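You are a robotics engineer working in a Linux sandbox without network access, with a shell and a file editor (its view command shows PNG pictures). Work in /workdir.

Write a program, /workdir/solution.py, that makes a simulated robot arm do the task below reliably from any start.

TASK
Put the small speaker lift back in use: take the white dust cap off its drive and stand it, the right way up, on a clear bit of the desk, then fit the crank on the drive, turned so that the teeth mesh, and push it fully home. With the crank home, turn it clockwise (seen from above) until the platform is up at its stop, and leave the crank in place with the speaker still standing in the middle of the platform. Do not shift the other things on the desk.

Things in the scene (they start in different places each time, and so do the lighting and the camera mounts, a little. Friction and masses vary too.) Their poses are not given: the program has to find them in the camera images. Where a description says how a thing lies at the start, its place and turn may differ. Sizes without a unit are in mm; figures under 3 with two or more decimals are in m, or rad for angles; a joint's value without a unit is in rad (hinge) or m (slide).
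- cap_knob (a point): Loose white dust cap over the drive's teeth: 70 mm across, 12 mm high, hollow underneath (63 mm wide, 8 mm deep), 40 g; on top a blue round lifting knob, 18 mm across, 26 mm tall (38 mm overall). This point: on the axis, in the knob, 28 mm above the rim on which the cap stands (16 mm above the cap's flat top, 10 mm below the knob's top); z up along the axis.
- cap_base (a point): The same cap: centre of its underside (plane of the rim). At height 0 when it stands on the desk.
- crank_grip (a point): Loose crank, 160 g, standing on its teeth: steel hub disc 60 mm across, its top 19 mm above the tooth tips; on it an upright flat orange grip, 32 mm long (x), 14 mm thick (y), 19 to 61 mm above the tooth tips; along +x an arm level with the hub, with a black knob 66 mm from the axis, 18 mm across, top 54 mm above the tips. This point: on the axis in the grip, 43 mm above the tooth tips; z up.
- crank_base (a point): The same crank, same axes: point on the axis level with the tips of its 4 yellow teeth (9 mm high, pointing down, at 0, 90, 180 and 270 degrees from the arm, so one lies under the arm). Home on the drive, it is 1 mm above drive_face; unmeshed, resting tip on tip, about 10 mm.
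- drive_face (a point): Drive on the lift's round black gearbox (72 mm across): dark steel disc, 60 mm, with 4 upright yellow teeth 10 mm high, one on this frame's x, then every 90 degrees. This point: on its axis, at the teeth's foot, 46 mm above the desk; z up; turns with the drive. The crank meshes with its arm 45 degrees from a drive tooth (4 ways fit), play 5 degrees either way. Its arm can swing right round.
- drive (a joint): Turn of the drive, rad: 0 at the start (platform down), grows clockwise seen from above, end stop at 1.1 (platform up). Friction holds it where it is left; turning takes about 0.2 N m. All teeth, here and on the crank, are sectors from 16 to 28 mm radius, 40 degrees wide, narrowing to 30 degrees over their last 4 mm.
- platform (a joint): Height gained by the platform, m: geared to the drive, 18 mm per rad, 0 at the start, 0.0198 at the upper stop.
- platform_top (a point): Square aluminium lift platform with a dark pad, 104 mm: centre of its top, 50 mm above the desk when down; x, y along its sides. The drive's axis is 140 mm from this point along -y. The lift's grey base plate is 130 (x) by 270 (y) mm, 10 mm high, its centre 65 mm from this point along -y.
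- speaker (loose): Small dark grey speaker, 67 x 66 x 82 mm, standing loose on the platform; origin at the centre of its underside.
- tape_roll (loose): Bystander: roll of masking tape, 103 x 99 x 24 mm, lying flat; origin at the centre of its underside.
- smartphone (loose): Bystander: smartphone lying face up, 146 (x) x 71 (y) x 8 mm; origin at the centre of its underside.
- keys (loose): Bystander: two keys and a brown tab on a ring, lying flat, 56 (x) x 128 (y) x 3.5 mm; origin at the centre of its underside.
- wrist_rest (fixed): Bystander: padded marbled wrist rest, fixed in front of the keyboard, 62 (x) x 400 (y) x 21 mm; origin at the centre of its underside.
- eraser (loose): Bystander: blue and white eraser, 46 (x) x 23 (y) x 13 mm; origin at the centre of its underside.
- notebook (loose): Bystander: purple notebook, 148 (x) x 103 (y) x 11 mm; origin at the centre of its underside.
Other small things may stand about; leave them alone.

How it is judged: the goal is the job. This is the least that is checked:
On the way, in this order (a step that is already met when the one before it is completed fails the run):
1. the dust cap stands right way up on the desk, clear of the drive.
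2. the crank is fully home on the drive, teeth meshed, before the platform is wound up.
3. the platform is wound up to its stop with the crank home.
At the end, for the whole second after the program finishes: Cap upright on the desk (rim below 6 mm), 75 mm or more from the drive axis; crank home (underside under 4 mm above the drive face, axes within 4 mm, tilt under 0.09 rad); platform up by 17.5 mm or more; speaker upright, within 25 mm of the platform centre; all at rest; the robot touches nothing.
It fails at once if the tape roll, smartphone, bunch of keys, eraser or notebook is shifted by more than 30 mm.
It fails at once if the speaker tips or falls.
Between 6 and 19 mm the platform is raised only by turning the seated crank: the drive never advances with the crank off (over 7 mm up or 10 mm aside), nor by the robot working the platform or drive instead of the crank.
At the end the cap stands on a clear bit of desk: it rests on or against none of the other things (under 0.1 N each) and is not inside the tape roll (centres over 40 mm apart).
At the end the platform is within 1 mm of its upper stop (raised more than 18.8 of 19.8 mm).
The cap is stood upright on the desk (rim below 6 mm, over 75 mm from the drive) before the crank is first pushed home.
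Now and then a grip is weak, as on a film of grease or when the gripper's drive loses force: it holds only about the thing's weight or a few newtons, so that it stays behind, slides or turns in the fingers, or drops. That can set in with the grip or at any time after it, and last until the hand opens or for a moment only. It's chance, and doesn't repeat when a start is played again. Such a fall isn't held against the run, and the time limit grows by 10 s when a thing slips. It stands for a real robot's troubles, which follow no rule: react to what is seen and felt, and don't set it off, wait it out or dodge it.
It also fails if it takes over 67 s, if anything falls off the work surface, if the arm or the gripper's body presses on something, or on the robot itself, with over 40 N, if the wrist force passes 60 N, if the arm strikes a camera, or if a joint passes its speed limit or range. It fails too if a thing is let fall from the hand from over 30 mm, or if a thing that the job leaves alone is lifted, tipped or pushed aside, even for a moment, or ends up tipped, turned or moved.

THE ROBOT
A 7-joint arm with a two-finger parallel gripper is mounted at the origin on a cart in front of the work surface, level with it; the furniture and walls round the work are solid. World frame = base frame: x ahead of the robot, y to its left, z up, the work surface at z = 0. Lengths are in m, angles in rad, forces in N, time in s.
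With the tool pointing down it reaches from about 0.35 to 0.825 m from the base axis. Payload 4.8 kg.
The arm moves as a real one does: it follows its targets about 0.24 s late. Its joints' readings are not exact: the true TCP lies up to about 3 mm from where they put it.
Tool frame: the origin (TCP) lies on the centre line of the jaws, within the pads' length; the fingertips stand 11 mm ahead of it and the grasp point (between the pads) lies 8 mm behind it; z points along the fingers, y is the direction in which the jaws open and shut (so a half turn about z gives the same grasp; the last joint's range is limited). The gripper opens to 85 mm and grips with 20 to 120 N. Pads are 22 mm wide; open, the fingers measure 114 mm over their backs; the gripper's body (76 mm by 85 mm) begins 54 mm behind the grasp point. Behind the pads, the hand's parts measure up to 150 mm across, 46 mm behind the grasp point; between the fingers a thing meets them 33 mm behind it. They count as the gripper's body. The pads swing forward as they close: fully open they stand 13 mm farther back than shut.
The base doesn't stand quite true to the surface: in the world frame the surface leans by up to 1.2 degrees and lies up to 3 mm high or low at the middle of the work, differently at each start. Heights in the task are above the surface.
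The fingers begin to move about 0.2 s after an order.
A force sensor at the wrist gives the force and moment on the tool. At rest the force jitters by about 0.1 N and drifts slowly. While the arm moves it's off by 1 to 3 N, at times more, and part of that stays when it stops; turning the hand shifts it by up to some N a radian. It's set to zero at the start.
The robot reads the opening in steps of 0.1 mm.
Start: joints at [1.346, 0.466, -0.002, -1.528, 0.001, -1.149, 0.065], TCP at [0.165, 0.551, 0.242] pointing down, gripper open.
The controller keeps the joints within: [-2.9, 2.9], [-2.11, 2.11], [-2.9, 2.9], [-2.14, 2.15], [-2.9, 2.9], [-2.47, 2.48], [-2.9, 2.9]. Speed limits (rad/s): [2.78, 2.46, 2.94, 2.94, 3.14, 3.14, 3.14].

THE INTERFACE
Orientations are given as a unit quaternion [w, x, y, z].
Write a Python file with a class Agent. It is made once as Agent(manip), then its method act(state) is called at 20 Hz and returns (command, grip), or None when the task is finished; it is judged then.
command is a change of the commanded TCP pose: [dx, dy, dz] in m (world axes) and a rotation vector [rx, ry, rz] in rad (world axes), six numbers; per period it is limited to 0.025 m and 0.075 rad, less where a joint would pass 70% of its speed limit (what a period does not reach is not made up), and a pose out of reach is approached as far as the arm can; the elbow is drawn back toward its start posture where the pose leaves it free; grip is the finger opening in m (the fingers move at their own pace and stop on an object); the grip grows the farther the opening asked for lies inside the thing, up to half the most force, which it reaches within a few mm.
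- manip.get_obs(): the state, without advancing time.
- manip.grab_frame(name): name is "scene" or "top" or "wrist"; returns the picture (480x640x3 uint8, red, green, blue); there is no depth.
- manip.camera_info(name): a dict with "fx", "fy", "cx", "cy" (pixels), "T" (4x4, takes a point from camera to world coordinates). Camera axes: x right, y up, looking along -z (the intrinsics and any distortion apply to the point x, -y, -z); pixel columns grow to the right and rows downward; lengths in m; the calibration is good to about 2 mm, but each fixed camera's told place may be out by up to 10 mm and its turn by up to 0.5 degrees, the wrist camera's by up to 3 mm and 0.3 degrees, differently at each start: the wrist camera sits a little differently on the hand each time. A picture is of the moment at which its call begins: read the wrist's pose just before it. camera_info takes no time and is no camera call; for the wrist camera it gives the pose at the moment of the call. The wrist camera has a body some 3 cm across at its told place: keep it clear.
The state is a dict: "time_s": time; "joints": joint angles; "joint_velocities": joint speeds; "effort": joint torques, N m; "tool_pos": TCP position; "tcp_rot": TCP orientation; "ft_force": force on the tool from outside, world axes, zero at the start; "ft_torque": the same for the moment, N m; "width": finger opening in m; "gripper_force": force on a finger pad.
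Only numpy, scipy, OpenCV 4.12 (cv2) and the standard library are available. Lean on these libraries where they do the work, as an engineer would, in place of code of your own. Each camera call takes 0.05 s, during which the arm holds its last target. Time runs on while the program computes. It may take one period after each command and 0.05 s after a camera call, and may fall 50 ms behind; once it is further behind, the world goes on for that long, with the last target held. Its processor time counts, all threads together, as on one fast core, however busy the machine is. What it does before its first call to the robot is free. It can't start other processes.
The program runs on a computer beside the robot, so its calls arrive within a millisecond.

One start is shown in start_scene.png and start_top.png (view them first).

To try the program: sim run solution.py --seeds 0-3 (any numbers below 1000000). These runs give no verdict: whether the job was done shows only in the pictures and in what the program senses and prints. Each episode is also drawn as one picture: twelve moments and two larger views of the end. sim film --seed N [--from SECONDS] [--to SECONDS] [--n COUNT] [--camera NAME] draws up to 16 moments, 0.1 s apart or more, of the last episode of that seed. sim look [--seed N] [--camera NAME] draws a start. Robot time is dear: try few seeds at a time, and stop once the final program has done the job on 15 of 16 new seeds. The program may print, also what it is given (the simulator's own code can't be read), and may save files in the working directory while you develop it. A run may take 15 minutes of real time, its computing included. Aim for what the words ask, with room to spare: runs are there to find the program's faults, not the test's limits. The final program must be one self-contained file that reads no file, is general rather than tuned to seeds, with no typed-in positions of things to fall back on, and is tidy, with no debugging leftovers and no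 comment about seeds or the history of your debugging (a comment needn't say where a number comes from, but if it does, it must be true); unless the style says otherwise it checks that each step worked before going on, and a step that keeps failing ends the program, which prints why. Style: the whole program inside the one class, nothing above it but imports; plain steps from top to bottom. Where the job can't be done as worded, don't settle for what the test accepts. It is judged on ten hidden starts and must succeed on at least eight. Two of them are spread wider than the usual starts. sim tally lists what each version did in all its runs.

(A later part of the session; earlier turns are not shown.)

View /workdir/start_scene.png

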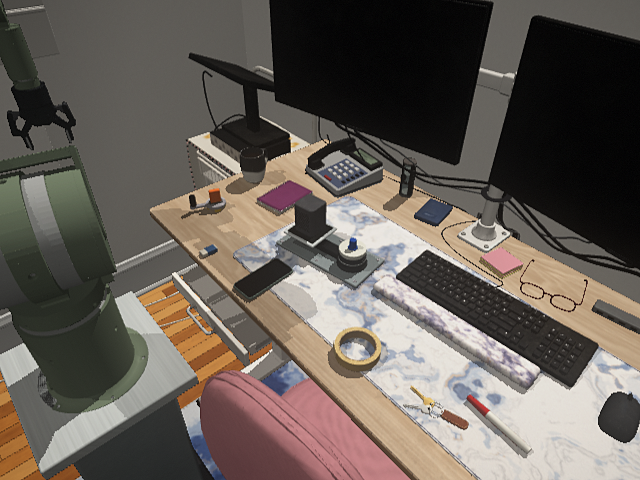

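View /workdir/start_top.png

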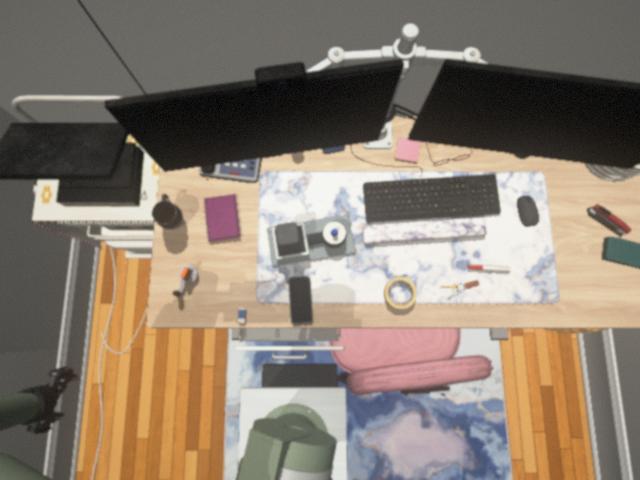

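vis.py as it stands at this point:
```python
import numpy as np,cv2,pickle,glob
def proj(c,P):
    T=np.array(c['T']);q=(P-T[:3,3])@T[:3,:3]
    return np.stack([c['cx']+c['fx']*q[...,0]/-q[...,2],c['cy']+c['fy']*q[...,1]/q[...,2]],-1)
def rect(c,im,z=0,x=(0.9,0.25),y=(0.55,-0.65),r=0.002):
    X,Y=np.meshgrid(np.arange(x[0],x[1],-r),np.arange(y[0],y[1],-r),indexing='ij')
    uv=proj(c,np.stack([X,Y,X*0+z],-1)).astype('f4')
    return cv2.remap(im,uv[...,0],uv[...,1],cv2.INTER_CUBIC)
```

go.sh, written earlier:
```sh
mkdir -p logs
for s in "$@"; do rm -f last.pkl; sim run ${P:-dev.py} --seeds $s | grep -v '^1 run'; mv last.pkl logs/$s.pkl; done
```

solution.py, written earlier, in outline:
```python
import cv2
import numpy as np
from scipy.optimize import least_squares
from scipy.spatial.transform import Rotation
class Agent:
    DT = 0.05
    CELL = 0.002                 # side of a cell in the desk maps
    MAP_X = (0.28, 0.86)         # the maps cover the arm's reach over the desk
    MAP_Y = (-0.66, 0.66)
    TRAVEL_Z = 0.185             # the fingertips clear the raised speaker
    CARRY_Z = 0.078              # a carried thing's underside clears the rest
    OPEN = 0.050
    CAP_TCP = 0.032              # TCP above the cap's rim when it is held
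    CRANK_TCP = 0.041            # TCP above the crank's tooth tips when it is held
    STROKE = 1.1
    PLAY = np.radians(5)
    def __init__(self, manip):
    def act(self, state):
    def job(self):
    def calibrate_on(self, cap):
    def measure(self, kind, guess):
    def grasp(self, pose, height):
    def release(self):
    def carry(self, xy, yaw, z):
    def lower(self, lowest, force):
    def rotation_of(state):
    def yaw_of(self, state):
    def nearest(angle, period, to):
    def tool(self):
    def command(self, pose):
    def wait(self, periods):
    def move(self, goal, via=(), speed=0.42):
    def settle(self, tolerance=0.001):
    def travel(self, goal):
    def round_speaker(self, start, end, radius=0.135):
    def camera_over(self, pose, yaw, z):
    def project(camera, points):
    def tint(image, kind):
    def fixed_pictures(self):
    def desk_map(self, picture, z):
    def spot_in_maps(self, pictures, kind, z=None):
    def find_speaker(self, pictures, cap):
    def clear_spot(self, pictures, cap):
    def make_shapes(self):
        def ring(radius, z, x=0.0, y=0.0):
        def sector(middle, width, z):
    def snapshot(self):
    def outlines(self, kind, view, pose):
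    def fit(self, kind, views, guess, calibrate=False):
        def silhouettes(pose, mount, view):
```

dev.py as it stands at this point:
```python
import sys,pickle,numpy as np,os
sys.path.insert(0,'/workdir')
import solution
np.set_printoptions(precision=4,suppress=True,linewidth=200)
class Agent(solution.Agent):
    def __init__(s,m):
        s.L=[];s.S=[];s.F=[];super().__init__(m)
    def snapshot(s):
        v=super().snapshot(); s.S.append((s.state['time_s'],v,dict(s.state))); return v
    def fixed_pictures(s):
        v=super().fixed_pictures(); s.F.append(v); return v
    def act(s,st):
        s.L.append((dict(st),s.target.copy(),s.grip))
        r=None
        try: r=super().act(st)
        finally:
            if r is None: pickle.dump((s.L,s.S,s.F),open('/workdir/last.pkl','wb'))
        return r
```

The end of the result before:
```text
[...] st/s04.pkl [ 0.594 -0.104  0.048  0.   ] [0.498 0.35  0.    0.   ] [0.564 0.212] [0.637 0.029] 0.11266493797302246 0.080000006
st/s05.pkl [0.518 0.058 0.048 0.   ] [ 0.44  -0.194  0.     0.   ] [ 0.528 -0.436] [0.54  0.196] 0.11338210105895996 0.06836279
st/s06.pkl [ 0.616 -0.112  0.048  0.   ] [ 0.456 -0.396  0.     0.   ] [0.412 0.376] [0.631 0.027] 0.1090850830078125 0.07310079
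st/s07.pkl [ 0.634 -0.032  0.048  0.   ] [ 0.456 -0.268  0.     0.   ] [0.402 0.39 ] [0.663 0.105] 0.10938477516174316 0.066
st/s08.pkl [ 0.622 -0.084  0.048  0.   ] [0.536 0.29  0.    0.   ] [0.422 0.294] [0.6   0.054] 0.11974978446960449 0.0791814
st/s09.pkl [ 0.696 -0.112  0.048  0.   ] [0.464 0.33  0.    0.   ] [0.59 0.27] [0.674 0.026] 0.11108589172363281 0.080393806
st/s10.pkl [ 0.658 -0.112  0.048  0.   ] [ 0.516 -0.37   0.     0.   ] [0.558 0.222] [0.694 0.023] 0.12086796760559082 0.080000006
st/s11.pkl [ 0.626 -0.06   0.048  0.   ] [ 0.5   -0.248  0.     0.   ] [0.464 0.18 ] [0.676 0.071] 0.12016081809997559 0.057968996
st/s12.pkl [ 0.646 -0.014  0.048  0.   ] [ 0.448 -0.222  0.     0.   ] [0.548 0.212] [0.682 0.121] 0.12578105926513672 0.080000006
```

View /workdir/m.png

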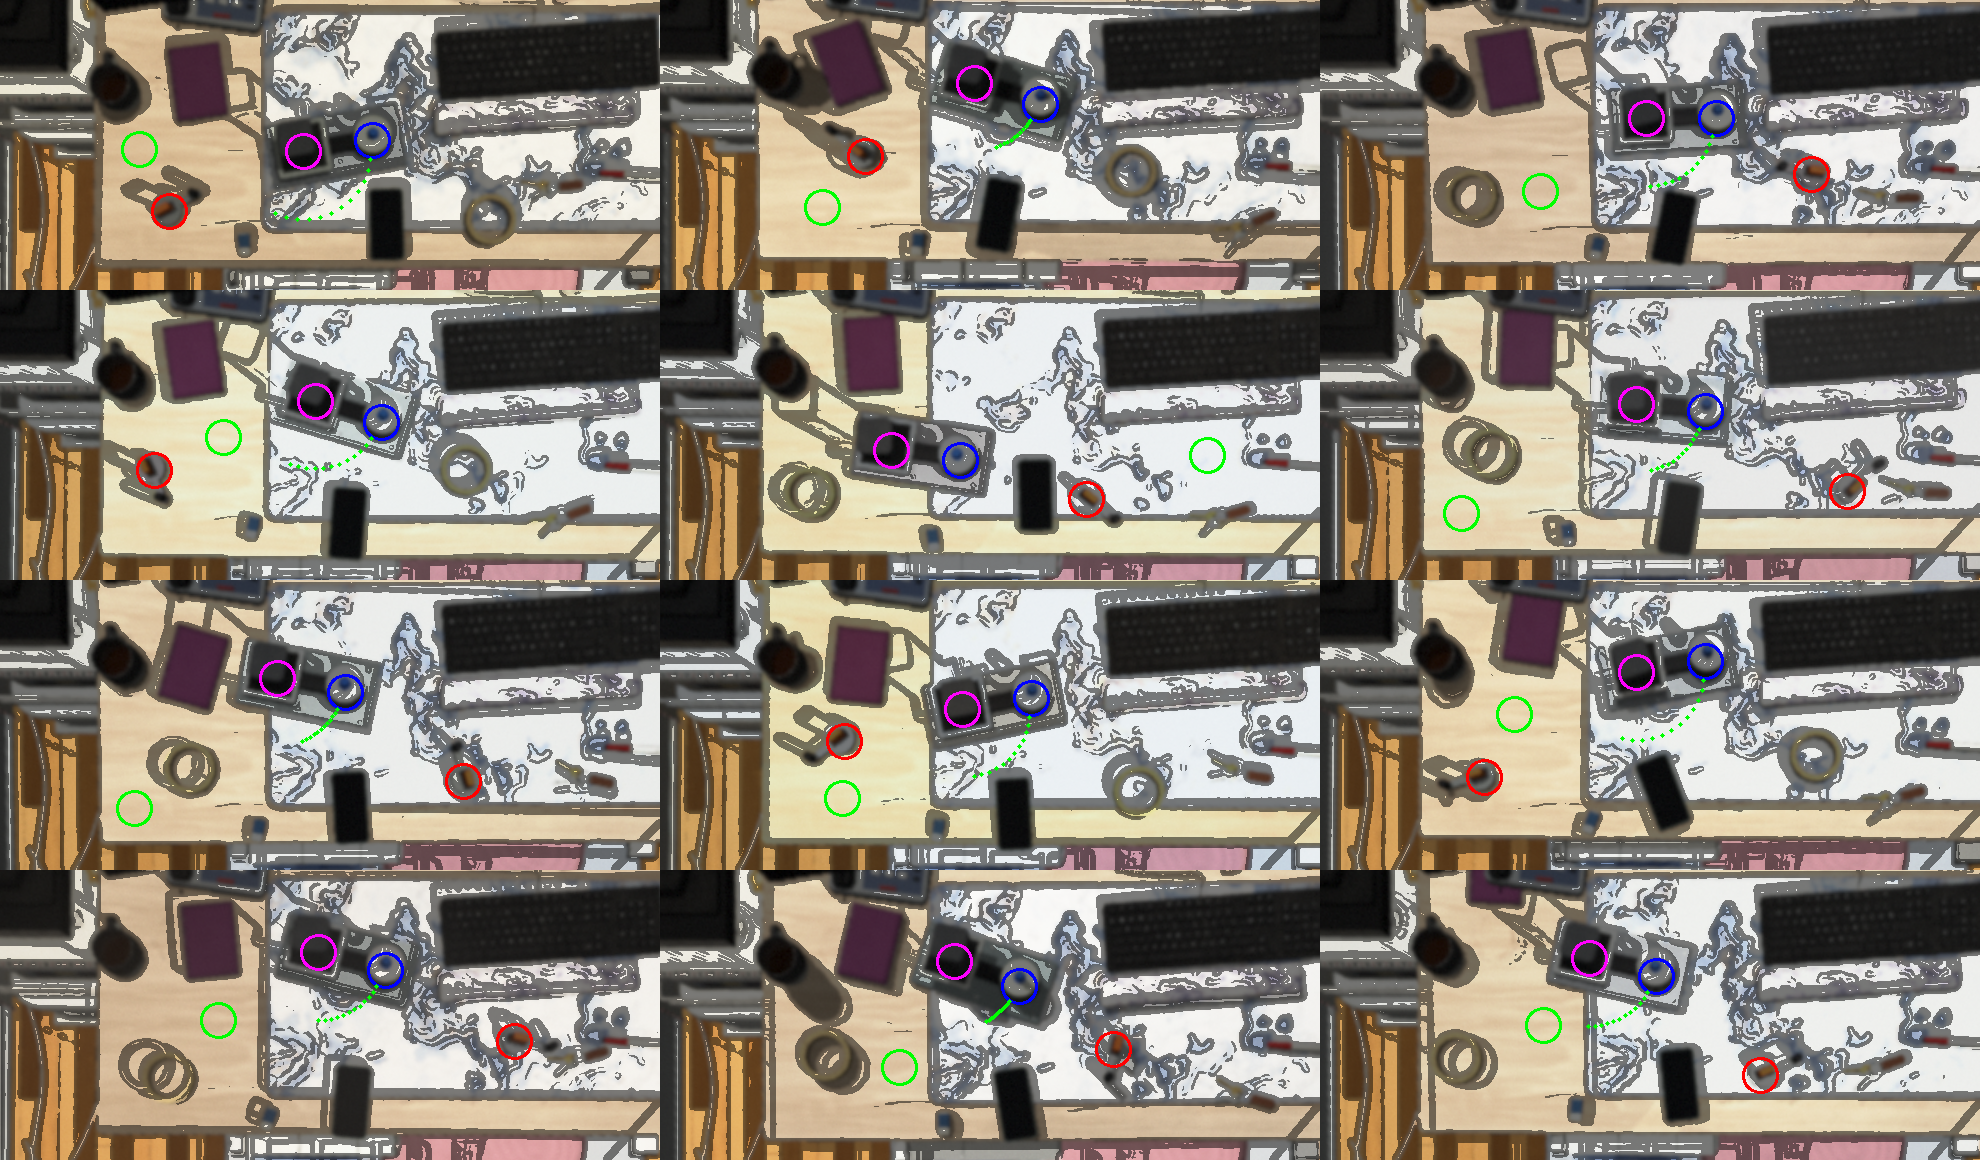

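```bash
cd /workdir; cat > shots.py <<'E'
from vis import *
import sys
L,S,F=pickle.load(open(f'logs/{sys.argv[1]}.pkl','rb'))
if len(sys.argv)>2: S=[S[int(i)] for i in sys.argv[2:]]
o=[]
for i,(t,v,st) in enumerate(S):
    im=v[1][60:420,130:550].copy(); cv2.putText(im,'%d %.1f'%(i,t),(5,20),0,.6,(255,0,0),2); o.append(im)
while len(o)%4:o.append(o[0]*0)
cv2.imwrite('m.png',np.vstack([np.hstack(o[i:i+4]) for i in range(0,len(o),4)])[...,::-1])
E
cat > tr.py <<'E'
import sys,pickle,numpy as np
from scipy.spatial.transform import Rotation as R
np.set_printoptions(precision=2,suppress=True,linewidth=200,floatmode='fixed')
L,S,F=pickle.load(open(f'logs/{sys.argv[1]}.pkl','rb'));a,b,k=map(float,sys.argv[2:5])
for st,t,g in L[::int(k)]:
    if a<=st['time_s']<=b:
        r=R.from_quat(st['tcp_rot'],scalar_first=True);x=r.apply([1,0,0])
        print('%.2f'%st['time_s'],t[:3]*1e3,'%.3f'%t[3],'e',(st['tool_pos']-t[:3])*1e3,'%.3f'%(np.arctan2(x[1],x[0])-t[3]),'F',st['ft_force'],st['ft_torque'],'w%.1f %.1f'%(st['width']*1e3,st['gripper_force']))
E
bash go.sh 4; python3 shots.py 4
```

View /workdir/m.png

```text
seed 4: stopped at 37.56 s: the force at the wrist passed 60 N (37.56 s, 0.12 s of it while the program computed)
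  peaks (forces smoothed over 0.04 s; joint_speed as a share of its limit): {'wrist_N': 60.07, 'joint_speed': 0.4}
  printed:
    [ 0.594 -0.104  0.048  0.   ] [array([0.498, 0.35 , 0.   , 0.   ]), array([ 0.414, -0.488,  0.   ,  0.   ]), array([0.684, 0.392, 0.   , 0.   ])] [0.564 0.212] [0.6373 0.0291]
       fit cap 1 [ 0.6047 -0.1078  0.0444  0.3203 -0.1247  0.     -0.    ] rms 0.21 25 3.775
       fit cap 1 [ 0.6057 -0.108   0.0448  3.0618  0.0394 -0.      0.    ] rms 0.21 5 5.925
    unsettled [ 0.0004  0.0004  0.0008 -0.0001]
       fit cap 3 [ 0.6048 -0.1087  0.0478 -2.9195 -0.4818 -0.0009  0.0004] rms 0.54 25 7.975
    cap [ 0.6048 -0.1087  0.0478 -2.9195] [-0.0009  0.0004]
    cap down [ 0.5642  0.2122 -0.0029 -0.1001]
       fit cap 1 [ 0.5638  0.2123 -0.003   2.1697 -0.2614 -0.0009  0.0004] rms 0.24 25 18.025
    unsettled [0.0006 0.0006 0.0015 0.0009]
       fit cap 2 [ 0.5638  0.2121 -0.0039 -2.8995 -0.5108 -0.0009  0.0004] rms 0.50 25 20.075
    cap [ 0.5638  0.2121 -0.0039 -2.8995]
       fit drive 1 [ 0.6045 -0.1085  0.0499 -0.7791 -1.4127 -0.0009  0.0004] rms 0.57 9 22.225
    unsettled [ 0.0011  0.0003  0.001  -0.0001]
       fit drive 2 [ 0.6046 -0.1088  0.0495 -0.7834 -1.5748 -0.0009  0.0004] rms 0.84 7 24.225
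    drive [ 0.6046 -0.1088  0.0495 -0.7834]
       fit crank 1 [ 0.5077  0.3526 -0.0093  0.42   -0.5019 -0.0009  0.0004] rms 0.26 15 26.725
       fit crank 2 [ 0.5073  0.352  -0.0008  0.4007 -2.486  -0.0009  0.0004] rms 4.37 14 28.475
    crank [ 0.5073  0.352  -0.0008  0.4007]
    crank down [ 0.6047 -0.1086  0.0487  0.0019]
seed 4 drawn, picture: /workdir/pics/film_28_4.png
mv: cannot stat 'last.pkl': No such file or directory
Traceback (most recent call last):
  File "/workdir/shots.py", line 3, in <module>
    L,S,F=pickle.load(open(f'logs/{sys.argv[1]}.pkl','rb'))
                      ~~~~^^^^^^^^^^^^^^^^^^^^^^^^^^^^^^^^
FileNotFoundError: [Errno 2] No such file or directory: 'logs/4.pkl'
```

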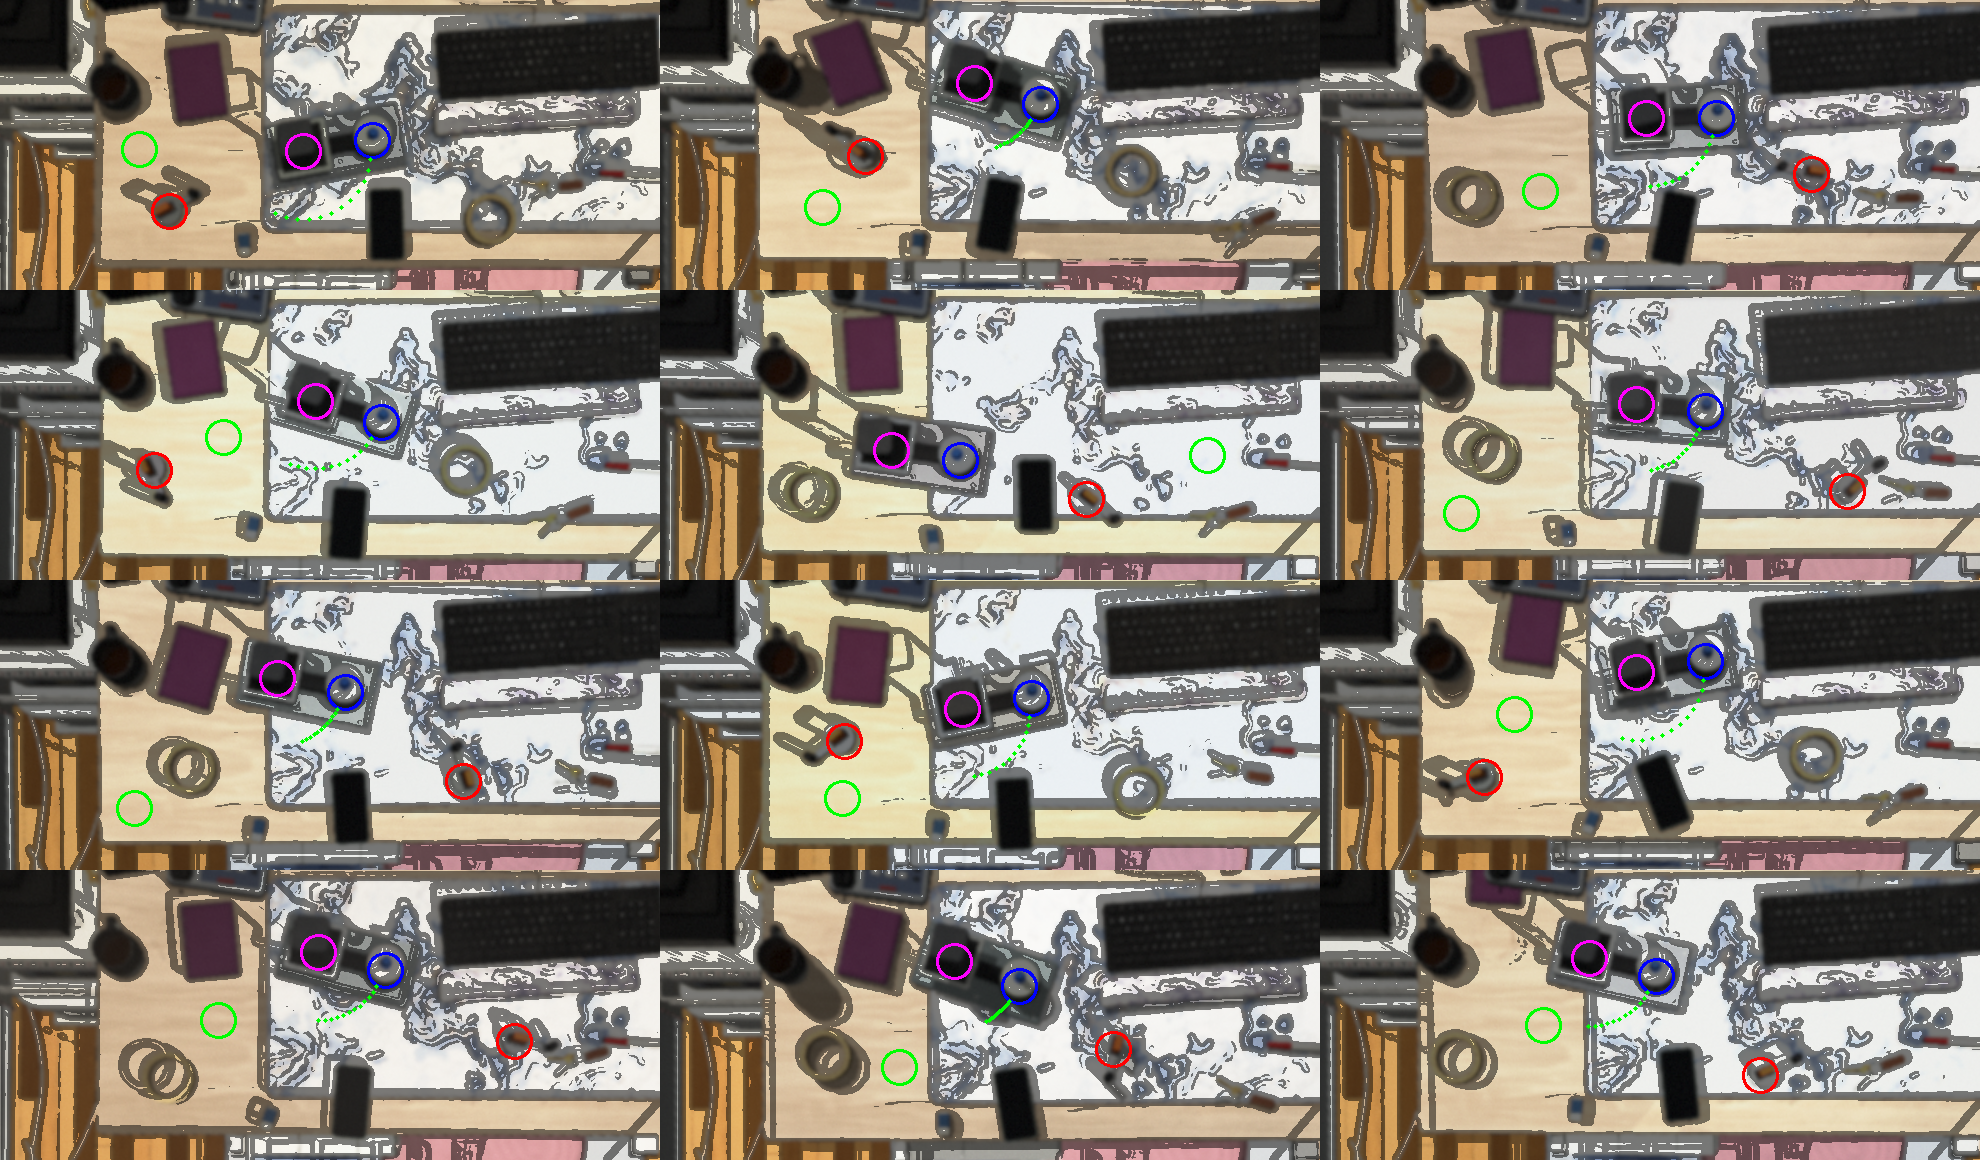

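```bash
cd /workdir; cat > dev.py <<'E'
import sys,pickle,numpy as np,os
sys.path.insert(0,'/workdir')
import solution
np.set_printoptions(precision=4,suppress=True,linewidth=200)
class Agent(solution.Agent):
    def __init__(s,m):
        s.f=open('/workdir/last.pkl','wb',buffering=0);super().__init__(m)
    def put(s,k,v): s.f.write(pickle.dumps((k,v)))
    def snapshot(s):
        v=super().snapshot(); s.put(1,(s.state['time_s'],v,dict(s.state))); return v
    def fixed_pictures(s):
        v=super().fixed_pictures(); s.put(2,v); return v
    def act(s,st):
        s.put(0,(dict(st),s.target.copy(),s.grip))
        return super().act(st)
E
cat >> vis.py <<'E'
def load(s):
    o=[[],[],[]];f=open(f'logs/{s}.pkl','rb')
    try:
        while 1: k,v=pickle.load(f);o[k].append(v)
    except Exception: return o
E
sed -i "s|^L,S,F=pickle.load(open(f'logs/{sys.argv\[1\]}.pkl','rb'))|from vis import load;L,S,F=load(sys.argv[1])|" shots.py tr.py
bash go.sh 4 | head -3; python3 shots.py 4; python3 tr.py 4 6 11 3;python3 tr.py 4 13 17 2; python3 tr.py 4 34.5 40 1
```

View /workdir/m.png

```text
seed 4: stopped at 37.56 s: the force at the wrist passed 60 N (37.56 s, 0.1 s of it while the program computed)
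  peaks (forces smoothed over 0.04 s; joint_speed as a share of its limit): {'wrist_N': 60.11, 'joint_speed': 0.4}
  printed:
6.00 [ 539.76 -118.02  183.40] -0.100 e [-0.61  2.05  2.63] 0.005 F [ 0.26  0.80 -0.11] [ 0.03 -0.01 -0.01] w84.9 0.0
6.15 [ 561.47 -114.71  162.48] -0.100 e [-21.12  -2.48  23.12] 0.000 F [-0.01  0.77 -0.41] [ 0.01  0.02 -0.02] w84.9 0.0
6.30 [ 591.80 -110.08  133.26] -0.100 e [-41.99  -4.90  42.67] -0.002 F [-1.68  0.57  0.89] [ 0.02  0.09 -0.01] w65.8 0.0
6.45 [ 605.74 -107.96  119.82] -0.100 e [-30.38  -3.27  31.88] -0.001 F [ 0.44  0.43 -0.68] [ 0.04 -0.04  0.00] w50.0 0.0
6.60 [ 605.74 -107.96  119.82] -0.100 e [-13.67  -0.31   5.10] 0.001 F [ 0.71  1.47 -1.09] [ 0.05 -0.05 -0.00] w50.0 0.0
6.75 [ 605.74 -107.96  119.82] -0.100 e [-6.34 -0.07 -2.22] -0.000 F [0.15 1.05 0.34] [ 0.03 -0.03 -0.00] w50.0 0.0
6.90 [ 605.74 -107.96  119.82] -0.100 e [-2.04  0.06  0.41] -0.000 F [ 0.64  1.16 -0.06] [ 0.03 -0.01  0.00] w50.0 0.0
7.05 [ 605.74 -107.96  119.82] -0.100 e [0.93 0.32 2.90] 0.000 F [0.15 1.07 0.26] [ 0.03 -0.00 -0.01] w50.0 0.0
7.20 [ 605.74 -107.96  119.82] -0.100 e [2.70 0.20 3.09] 0.000 F [ 0.25  0.86 -0.09] [ 0.03 -0.01 -0.01] w50.0 0.0
7.35 [ 605.74 -107.96  119.82] -0.100 e [4.09 0.05 2.77] 0.001 F [0.65 1.02 0.11] [ 0.03 -0.02 -0.01] w50.0 0.0
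7.50 [ 605.74 -107.96  119.82] -0.100 e [2.18 0.20 1.58] 0.000 F [-0.13  0.90 -0.03] [ 0.03  0.00 -0.01] w50.0 0.0
7.65 [ 605.74 -107.96  119.82] -0.100 e [0.76 0.33 1.07] -0.000 F [ 0.23  1.13 -0.18] [ 0.02 -0.00 -0.00] w50.0 0.0
7.80 [ 605.74 -107.96  119.82] -0.100 e [0.63 0.35 1.08] -0.000 F [ 0.46  1.03 -0.26] [ 0.04 -0.02 -0.02] w50.0 0.0
7.95 [ 605.74 -107.96  119.82] -0.100 e [0.35 0.38 0.80] -0.000 F [ 0.37  1.43 -0.25] [ 0.04 -0.02 -0.01] w50.0 0.0
8.15 [ 605.51 -108.14  109.87] -0.100 e [ 0.59  0.56 10.46] -0.000 F [0.32 0.89 0.08] [ 0.03 -0.00 -0.01] w50.0 0.0
8.30 [ 605.03 -108.51   89.98] -0.100 e [ 2.81  0.62 27.76] 0.000 F [0.38 1.51 0.97] [ 0.04 -0.01 -0.00] w50.0 0.0
8.45 [ 604.79 -108.70   80.03] -0.100 e [ 3.31  0.58 25.24] 0.000 F [-0.66  1.01  0.77] [ 0.03 -0.01 -0.01] w50.0 0.0
8.60 [ 604.79 -108.70   80.03] -0.100 e [-0.67  0.64  6.22] -0.000 F [-0.33  0.52 -1.35] [ 0.03 -0.00 -0.01] w50.0 0.0
8.75 [ 604.79 -108.70   80.03] -0.100 e [-1.91  0.54 -1.46] -0.000 F [ 0.03  1.05 -0.61] [ 0.03  0.00 -0.01] w50.0 0.0
8.90 [ 604.79 -108.70   80.03] -0.100 e [-1.18  0.44 -2.17] -0.000 F [ 0.29  0.93 -0.01] [ 0.03 -0.01 -0.00] w50.0 0.0
9.05 [ 604.79 -108.70   80.03] -0.100 e [-0.60  0.48 -1.04] -0.000 F [-0.21  0.97  0.26] [ 0.03 -0.01 -0.01] w50.0 0.0
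9.20 [ 604.79 -108.70   80.03] -0.100 e [0.23 0.39 0.76] -0.000 F [0.01 1.23 0.45] [ 0.03  0.00 -0.01] w50.0 0.0
9.35 [ 604.79 -108.70   80.03] -0.100 e [0.38 0.37 1.11] -0.000 F [0.00 0.95 0.30] [ 0.03 -0.00 -0.00] w50.0 0.0
9.50 [ 604.79 -108.70   80.03] -0.100 e [0.12 0.40 0.58] -0.000 F [ 0.19  0.81 -0.05] [ 0.03 -0.01 -0.01] w36.7 0.0
9.65 [ 604.79 -108.70   80.03] -0.100 e [0.10 0.37 0.51] -0.000 F [-1.95  2.08 10.69] [ 0.25  0.43 -0.01] w15.8 58.2
9.80 [ 604.79 -108.70   80.03] -0.100 e [0.04 0.43 0.73] -0.000 F [ 0.40  0.70 -0.22] [ 0.03 -0.01 -0.01] w15.8 58.5
9.95 [ 604.79 -108.70   80.03] -0.100 e [0.22 0.39 0.63] -0.000 F [0.00 1.06 1.17] [ 0.06  0.05 -0.02] w15.8 58.6
10.10 [ 604.79 -108.70   80.03] -0.100 e [0.18 0.40 0.64] -0.000 F [0.46 1.05 0.17] [ 0.02 -0.04 -0.01] w15.8 58.5
10.30 [ 604.79 -108.70   81.52] -0.100 e [-0.01  0.42 -0.83] -0.000 F [0.27 0.97 0.01] [ 0.01 -0.03 -0.01] w15.8 58.5
10.45 [ 604.79 -108.70   98.37] -0.100 e [  0.38   0.36 -16.90] -0.000 F [-0.04  1.08 -0.81] [ 0.03  0.02 -0.01] w15.8 58.5
10.60 [ 604.79 -108.70  110.03] -0.100 e [ -2.16   0.63 -21.22] -0.000 F [-0.05  0.56 -1.44] [ 0.04  0.01 -0.01] w15.8 58.5
10.75 [ 604.79 -108.70  110.03] -0.100 e [-3.06  0.72 -7.03] -0.000 F [ 0.02 -0.05 -1.00] [ 0.03  0.02 -0.01] w15.8 58.5
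10.90 [ 601.02 -106.45  110.03] -0.100 e [ 4.64 -1.92  1.77] -0.000 F [0.02 1.17 0.16] [ 0.04 -0.01 -0.02] w15.8 58.5
13.00 [564.00 212.00 110.03] -0.100 e [ 0.14 -0.04  0.91] -0.001 F [ 0.27  0.88 -0.21] [ 0.02  0.01 -0.01] w15.8 58.5
13.10 [564.00 212.00 110.03] -0.100 e [0.03 0.15 0.56] -0.000 F [ 0.11  0.96 -0.38] [ 0.02  0.01 -0.00] w15.8 58.5
13.25 [564.00 212.00 100.95] -0.100 e [0.00 0.43 9.58] 0.000 F [ 0.18  1.05 -0.15] [ 0.03  0.01 -0.01] w15.8 58.5
13.35 [564.00 212.00  79.03] -0.100 e [-0.26  0.44 30.69] 0.000 F [-1.19  1.00  0.71] [ 0.01  0.06 -0.01] w15.8 58.5
13.45 [564.00 212.00  57.11] -0.100 e [ 4.35  2.61 46.89] 0.000 F [0.78 1.08 1.26] [ 0.02 -0.00  0.00] w15.8 58.5
13.55 [564.00 212.00  48.03] -0.100 e [ 6.81  3.95 40.66] 0.001 F [0.98 0.93 0.61] [ 0.04 -0.03 -0.01] w15.8 58.5
13.65 [564.00 212.00  48.03] -0.100 e [ 3.29  2.77 19.92] 0.001 F [-0.31  1.18 -1.44] [ 0.02 -0.01 -0.01] w15.8 58.5
13.75 [564.00 212.00  48.03] -0.100 e [-1.41  0.95  4.18] 0.002 F [-0.52  0.07 -1.55] [0.01 0.01 0.00] w15.8 58.5
13.85 [564.00 212.00  48.03] -0.100 e [-2.55  0.50 -1.30] 0.002 F [ 0.15  0.79 -1.06] [ 0.02  0.01 -0.00] w15.8 58.5
13.95 [564.00 212.00  46.83] -0.100 e [-1.32  0.98  0.01] 0.002 F [ 0.17  0.98 -0.53] [ 0.04  0.00 -0.01] w15.8 58.5
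14.05 [564.00 212.00  45.63] -0.100 e [-0.37  1.37  1.95] 0.002 F [ 0.23  1.07 -0.13] [ 0.04  0.01 -0.01] w15.8 58.5
14.15 [564.00 212.00  44.43] -0.100 e [0.09 1.53 3.47] 0.002 F [ 0.28  0.98 -0.10] [ 0.02 -0.00 -0.01] w15.8 58.5
14.25 [564.00 212.00  43.23] -0.100 e [0.24 1.94 4.37] 0.002 F [ 0.29  0.87 -0.57] [ 0.03  0.01 -0.01] w15.8 58.5
14.35 [564.00 212.00  42.03] -0.100 e [0.71 2.03 5.35] 0.002 F [-0.01  1.02 -0.45] [ 0.04  0.00 -0.02] w15.8 58.5
14.45 [564.00 212.00  40.83] -0.100 e [1.40 1.62 6.43] 0.001 F [ 0.28  0.59 -0.19] [ 0.03 -0.00 -0.00] w15.8 58.5
14.55 [564.00 212.00  39.63] -0.100 e [1.77 1.32 6.89] 0.000 F [0.24 1.06 0.06] [ 0.02  0.00 -0.01] w15.8 58.5
14.65 [564.00 212.00  38.43] -0.100 e [1.39 0.92 5.95] -0.000 F [ 0.27  1.14 -0.05] [ 0.02 -0.01  0.00] w15.8 58.5
14.75 [564.00 212.00  37.23] -0.100 e [0.64 0.46 4.37] -0.000 F [ 0.35  0.72 -0.50] [ 0.02 -0.00 -0.01] w15.8 58.5
14.85 [564.00 212.00  36.03] -0.100 e [0.10 0.11 3.23] -0.000 F [ 0.23  0.60 -0.31] [ 0.03  0.00 -0.01] w15.8 58.5
14.95 [564.00 212.00  34.83] -0.100 e [-0.05  0.14  2.94] -0.000 F [ 0.15  0.82 -0.29] [ 0.02 -0.01 -0.00] w15.8 58.5
15.05 [564.00 212.00  33.63] -0.100 e [0.03 0.58 3.18] 0.000 F [ 0.25  0.59 -0.44] [ 0.02 -0.00 -0.01] w15.8 58.5
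15.15 [564.00 212.00  32.43] -0.100 e [0.22 0.65 3.57] 0.000 F [ 0.29  0.74 -0.61] [ 0.02  0.00 -0.01] w15.8 58.5
15.25 [564.00 212.00  31.23] -0.100 e [0.30 0.60 3.72] 0.000 F [ 0.40  0.73 -0.24] [ 0.03 -0.01 -0.00] w15.8 58.5
15.35 [564.00 212.00  30.03] -0.100 e [0.26 0.50 3.62] 0.000 F [ 0.36  0.47 -0.35] [ 0.02 -0.00 -0.01] w15.8 58.5
15.45 [564.00 212.00  28.83] -0.100 e [0.18 0.38 3.44] -0.000 F [0.10 1.15 0.27] [ 0.04 -0.00 -0.01] w15.8 58.5
15.55 [564.00 212.00  27.63] -0.100 e [0.14 0.30 3.33] -0.000 F [ 0.22  0.67 -0.32] [ 0.02  0.00 -0.01] w15.8 58.5
15.65 [564.00 212.00  26.43] -0.100 e [0.16 0.25 3.34] -0.000 F [ 0.27  1.02 -0.14] [ 0.03  0.00 -0.01] w15.8 58.5
15.75 [564.00 212.00  29.41] -0.100 e [ 0.22  0.22 -0.11] -0.000 F [-7.03  5.58 47.56] [ 0.82  1.28 -0.01] w15.8 63.4
15.85 [564.00 212.00  29.41] -0.100 e [ 0.26  0.23 -0.13] -0.000 F [-10.64   4.48  49.35] [ 0.63  1.98 -0.01] w15.8 63.7
15.95 [564.00 212.00  29.41] -0.100 e [ 0.25  0.23 -0.13] -0.000 F [-10.70   4.36  49.21] [ 0.63  1.97 -0.01] w15.8 63.7
16.05 [564.00 212.00  29.41] -0.100 e [ 0.10  0.11 -0.37] -0.000 F [-0.26  0.60 -0.20] [ 0.00  0.01 -0.01] w29.0 0.0
16.15 [564.00 212.00  29.41] -0.100 e [ 0.11  0.14 -0.35] -0.000 F [-0.05  0.89  0.30] [ 0.03  0.00 -0.01] w44.0 0.0
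16.25 [564.00 212.00  29.41] -0.100 e [ 0.08  0.28 -0.37] 0.000 F [-0.27  0.75  0.05] [ 0.02  0.01 -0.00] w50.0 0.0
16.35 [564.00 212.00  29.41] -0.100 e [-0.02  0.66 -0.43] 0.000 F [-0.07  0.62 -0.09] [ 0.02  0.01 -0.01] w50.0 0.0
16.45 [564.00 212.00  29.41] -0.100 e [-0.03  0.70 -0.44] 0.001 F [0.01 0.66 0.06] [ 0.02  0.01 -0.00] w50.0 0.0
16.55 [564.00 212.00  38.19] -0.100 e [-0.03  0.70 -9.22] 0.001 F [-0.03  0.61  0.09] [ 0.02  0.01 -0.00] w50.0 0.0
16.65 [564.00 212.00  59.41] -0.100 e [ -0.21   0.62 -30.01] 0.001 F [ 1.21  0.95 -0.68] [ 0.05 -0.05 -0.00] w50.0 0.0
16.75 [564.00 212.00  80.62] -0.100 e [ -4.03  -1.13 -45.51] 0.000 F [ 0.41  0.79 -1.44] [ 0.04 -0.01 -0.01] w50.0 0.0
16.85 [564.00 212.00  89.41] -0.100 e [ -6.71  -2.38 -39.32] 0.000 F [-0.71  1.47 -0.49] [ 0.01  0.03 -0.01] w50.0 0.0
16.95 [564.00 212.00  98.97] -0.100 e [ -3.43  -0.96 -27.48] 0.000 F [0.26 1.51 0.80] [ 0.03  0.00 -0.01] w50.0 0.0
34.50 [ 604.45 -108.87  118.43] 0.004 e [0.68 0.37 1.93] -0.000 F [ 0.04  0.81 -1.88] [ 0.02 -0.01 -0.01] w13.2 58.4
34.55 [ 604.45 -108.87  114.68] 0.004 e [0.79 0.36 5.62] 0.000 F [-0.07  0.86 -1.88] [ 0.03  0.00 -0.01] w13.2 58.4
34.60 [ 604.45 -108.87  110.04] 0.004 e [ 0.89  0.35 10.19] -0.000 F [ 0.10  0.84 -1.87] [ 0.03  0.00 -0.01] w13.2 58.4
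34.65 [ 604.45 -108.87  106.29] 0.004 e [ 0.98  0.34 13.88] -0.000 F [ 0.04  0.96 -1.68] [ 0.02 -0.01 -0.01] w13.2 58.4
34.70 [ 604.45 -108.87  104.86] 0.004 e [ 1.32  0.31 14.88] 0.000 F [-0.84  0.80 -1.27] [ 0.04  0.10 -0.01] w13.2 58.4
34.75 [ 604.45 -108.87  104.86] 0.004 e [ 3.18  0.10 13.79] 0.000 F [ 0.46  0.96 -1.68] [ 0.02 -0.05 -0.01] w13.2 58.4
34.80 [ 604.45 -108.87  104.86] 0.004 e [ 4.17 -0.02 11.66] 0.000 F [ 0.36  1.38 -1.65] [ 0.03 -0.07 -0.00] w13.2 58.4
34.85 [ 604.45 -108.87  104.86] 0.004 e [3.52 0.08 8.69] 0.000 F [ 0.46  0.93 -2.43] [ 0.01 -0.03 -0.01] w13.2 58.4
34.90 [ 604.45 -108.87  104.86] 0.004 e [2.11 0.26 5.54] 0.000 F [-0.47  0.25 -2.05] [ 0.02 -0.00 -0.01] w13.2 58.4
34.95 [ 604.45 -108.87  104.86] 0.004 e [0.72 0.42 2.87] 0.000 F [ 0.07  0.99 -2.32] [ 0.03  0.01 -0.01] w13.2 58.3
35.00 [ 604.45 -108.87  104.86] 0.004 e [-0.19  0.49  1.04] -0.000 F [ 0.28  0.82 -2.07] [ 0.03  0.01 -0.01] w13.2 58.3
35.05 [ 604.45 -108.87  104.86] 0.004 e [-0.52  0.49  0.13] -0.000 F [ 0.12  0.87 -2.14] [ 0.02  0.00 -0.01] w13.2 58.3
35.10 [ 604.45 -108.87  104.86] 0.004 e [-0.44  0.45 -0.14] -0.000 F [ 0.39  0.87 -1.59] [ 0.03 -0.00 -0.01] w13.2 58.3
35.15 [ 604.45 -108.87  104.86] 0.004 e [-0.28  0.41 -0.30] -0.000 F [ 0.03  0.91 -1.63] [ 0.02 -0.00 -0.00] w13.2 58.3
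35.20 [ 604.45 -108.87  104.86] 0.004 e [-0.21  0.40 -0.48] -0.000 F [ 0.05  0.70 -1.56] [ 0.02 -0.01 -0.01] w13.2 58.3
35.25 [ 604.45 -108.87  104.86] 0.004 e [-0.23  0.42 -0.67] -0.000 F [ 0.33  0.77 -1.66] [ 0.02 -0.01 -0.01] w13.2 58.3
35.30 [ 604.45 -108.87  104.86] 0.004 e [-0.33  0.44 -0.89] -0.000 F [ 0.19  0.68 -1.84] [ 0.02 -0.00 -0.01] w13.2 58.3
35.35 [ 604.45 -108.87  104.86] 0.004 e [-0.46  0.46 -1.11] -0.000 F [ 0.08  0.69 -2.12] [ 0.02 -0.01 -0.01] w13.2 58.3
35.40 [ 604.45 -108.87  104.86] 0.004 e [-0.59  0.48 -1.32] -0.000 F [-0.03  0.78 -1.95] [ 0.02 -0.00 -0.01] w13.2 58.3
35.45 [ 604.45 -108.87  104.86] 0.004 e [-0.68  0.49 -1.50] -0.000 F [ 0.00  0.77 -1.74] [ 0.02 -0.01 -0.00] w13.2 58.3
35.50 [ 604.45 -108.87  104.26] 0.004 e [-0.74  0.49 -0.99] -0.000 F [ 0.10  0.97 -1.94] [ 0.02 -0.02 -0.01] w13.2 58.3
35.55 [ 604.45 -108.87  103.66] 0.004 e [-0.67  0.49 -0.27] -0.000 F [-0.06  0.88 -1.87] [ 0.03 -0.00 -0.01] w13.2 58.3
35.60 [ 604.45 -108.87  103.06] 0.004 e [-0.49  0.46  0.61] -0.000 F [ 0.21  0.80 -2.03] [ 0.03 -0.01 -0.01] w13.2 58.3
35.65 [ 604.45 -108.87  102.46] 0.004 e [-0.24  0.43  1.52] -0.000 F [ 0.05  0.77 -1.74] [ 0.02 -0.01 -0.01] w13.2 58.3
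35.70 [ 604.45 -108.87  101.86] 0.004 e [0.00 0.40 2.34] -0.000 F [ 0.09  0.90 -1.99] [ 0.03 -0.00 -0.01] w13.2 58.3
35.75 [ 604.45 -108.87  101.26] 0.004 e [0.18 0.38 2.96] -0.000 F [ 0.12  1.04 -1.74] [ 0.03 -0.00 -0.01] w13.2 58.3
35.80 [ 604.45 -108.87  100.66] 0.004 e [0.30 0.37 3.39] -0.000 F [ 0.26  1.09 -1.99] [ 0.03 -0.00 -0.01] w13.2 58.3
35.85 [ 604.45 -108.87  100.06] 0.004 e [0.38 0.37 3.75] -0.000 F [ 0.10  0.77 -1.82] [ 0.02  0.00 -0.01] w13.2 58.3
35.90 [ 604.45 -108.87   99.46] 0.004 e [0.48 0.37 4.11] -0.000 F [ 0.16  0.94 -1.61] [ 0.04  0.01 -0.01] w13.2 58.3
35.95 [ 604.45 -108.87   98.86] 0.004 e [0.60 0.36 4.48] -0.000 F [ 0.13  0.65 -1.81] [ 0.03  0.01 -0.01] w13.2 58.3
36.00 [ 604.45 -108.87   98.26] 0.004 e [0.73 0.34 4.85] -0.000 F [ 0.29  0.74 -1.77] [ 0.03 -0.00  0.00] w13.2 58.3
36.05 [ 604.45 -108.87   97.66] 0.004 e [0.89 0.32 5.23] -0.000 F [ 0.14  0.96 -1.96] [ 0.04  0.00 -0.01] w13.2 58.3
36.10 [ 604.45 -108.87   97.06] 0.004 e [1.04 0.29 5.62] -0.000 F [-0.02  1.37 -1.87] [ 0.03 -0.00 -0.00] w13.2 58.3
36.15 [ 604.45 -108.87   96.46] 0.004 e [1.20 0.28 6.01] -0.000 F [ 0.23  1.00 -1.93] [ 0.03 -0.00 -0.01] w13.2 58.3
36.20 [ 604.45 -108.87   95.86] 0.004 e [1.35 0.27 6.36] -0.000 F [ 0.35  1.08 -1.76] [ 0.02 -0.01 -0.01] w13.2 58.3
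36.25 [ 604.45 -108.87   95.26] 0.004 e [1.41 0.25 6.46] -0.000 F [ 0.54  0.97 -1.70] [ 0.03 -0.01 -0.01] w13.2 58.3
36.30 [ 604.45 -108.87   94.66] 0.004 e [1.33 0.25 6.24] -0.000 F [ 0.54  0.97 -1.30] [ 0.03 -0.00 -0.01] w13.2 58.3
36.35 [ 604.45 -108.87   94.06] 0.004 e [1.14 0.29 5.76] -0.000 F [ 0.20  1.19 -1.56] [ 0.04  0.00 -0.02] w13.2 58.3
36.40 [ 604.45 -108.87   93.46] 0.004 e [0.86 0.32 5.10] -0.000 F [ 0.27  0.82 -1.82] [ 0.02 -0.01 -0.00] w13.2 58.3
36.45 [ 604.45 -108.87   92.86] 0.004 e [0.56 0.35 4.40] -0.000 F [ 0.09  0.91 -1.89] [ 0.02 -0.00 -0.00] w13.2 58.3
36.50 [ 604.45 -108.87   92.26] 0.004 e [0.30 0.39 3.78] -0.000 F [ 0.24  0.72 -2.01] [ 0.02 -0.00 -0.01] w13.2 58.3
36.55 [ 604.45 -108.87   91.66] 0.004 e [0.10 0.41 3.33] -0.000 F [ 0.15  0.99 -1.87] [ 0.03  0.00 -0.00] w13.2 58.3
36.60 [ 604.45 -108.87   91.06] 0.004 e [-0.01  0.42  3.06] -0.000 F [-0.02  0.95 -1.70] [ 0.03 -0.00 -0.01] w13.2 58.3
36.65 [ 604.45 -108.87   90.46] 0.004 e [-0.04  0.42  2.98] -0.000 F [ 0.25  0.87 -1.53] [ 0.03 -0.01 -0.01] w13.2 58.3
36.70 [ 604.45 -108.87   89.86] 0.004 e [0.00 0.41 3.05] -0.000 F [ 0.03  0.99 -2.15] [ 0.03 -0.00 -0.01] w13.2 58.3
36.75 [ 604.45 -108.87   89.26] 0.004 e [0.08 0.40 3.20] -0.000 F [ 0.37  0.81 -1.90] [ 0.01 -0.01 -0.01] w13.2 58.4
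36.80 [ 604.45 -108.87   88.66] 0.004 e [0.13 0.38 3.39] -0.000 F [-0.37  0.67 -1.28] [-0.04  0.11 -0.00] w13.2 58.5
36.85 [ 604.45 -108.87   88.06] 0.004 e [0.13 0.33 3.54] -0.000 F [-0.67  0.34 -1.24] [-0.09  0.21 -0.03] w13.2 58.5
36.90 [ 604.45 -108.87   87.46] 0.004 e [0.11 0.28 3.64] -0.000 F [-0.92  0.30 -1.59] [-0.11  0.26 -0.03] w13.2 58.4
36.95 [ 604.45 -108.87   86.86] 0.004 e [0.09 0.25 3.67] -0.000 F [-1.04  0.55  0.70] [-0.11  0.27 -0.03] w13.2 58.8
37.00 [ 604.45 -108.87   86.26] 0.004 e [0.18 0.20 3.98] -0.000 F [-4.79  4.39 32.53] [ 0.66  1.10 -0.05] w13.2 63.6
37.05 [ 604.45 -108.87   90.25] 0.004 e [ 0.24  0.16 -0.08] 0.000 F [-7.74  6.55 42.95] [ 1.07  1.69 -0.04] w13.2 65.1
37.15 [ 604.45 -108.87   90.25] 0.004 e [ 0.31  0.17 -0.10] 0.000 F [-10.75   6.82  45.64] [ 1.14  2.30 -0.04] w13.2 65.5
37.20 [ 604.45 -108.87   90.25] 0.004 e [ 0.34  0.16 -0.12] 0.000 F [-11.89   7.11  47.10] [ 1.18  2.53 -0.04] w13.2 65.8
37.25 [ 604.45 -108.87   90.25] 0.004 e [ 0.36  0.15 -0.13] 0.000 F [-13.13   7.32  48.85] [ 1.27  2.74 -0.04] w13.2 66.0
37.30 [ 604.45 -108.87   90.25] 0.004 e [ 0.38  0.14 -0.14] 0.000 F [-14.33   7.73  50.56] [ 1.33  2.97 -0.05] w13.2 66.3
37.35 [ 604.45 -108.87   90.25] 0.004 e [ 0.41  0.14 -0.15] 0.000 F [-15.38   8.09  52.17] [ 1.41  3.20 -0.04] w13.2 66.5
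37.40 [ 604.45 -108.87   90.25] 0.004 e [ 0.44  0.13 -0.17] 0.000 F [-16.41   8.60  54.11] [ 1.49  3.45 -0.04] w13.2 66.8
37.45 [ 604.45 -108.87   90.25] 0.004 e [ 0.50  0.09 -0.17] 0.000 F [-15.30   8.39  54.18] [ 1.44  3.20 -0.05] w13.2 66.8
37.50 [ 604.45 -108.87   90.25] 0.004 e [ 0.53  0.08 -0.18] 0.000 F [-16.10   8.29  55.88] [ 1.46  3.39 -0.05] w13.2 67.0
37.55 [ 604.45 -108.87   90.25] -0.021 e [ 0.56  0.07 -0.20] 0.025 F [-17.43   8.81  57.77] [ 1.56  3.65 -0.05] w13.2 67.3
```

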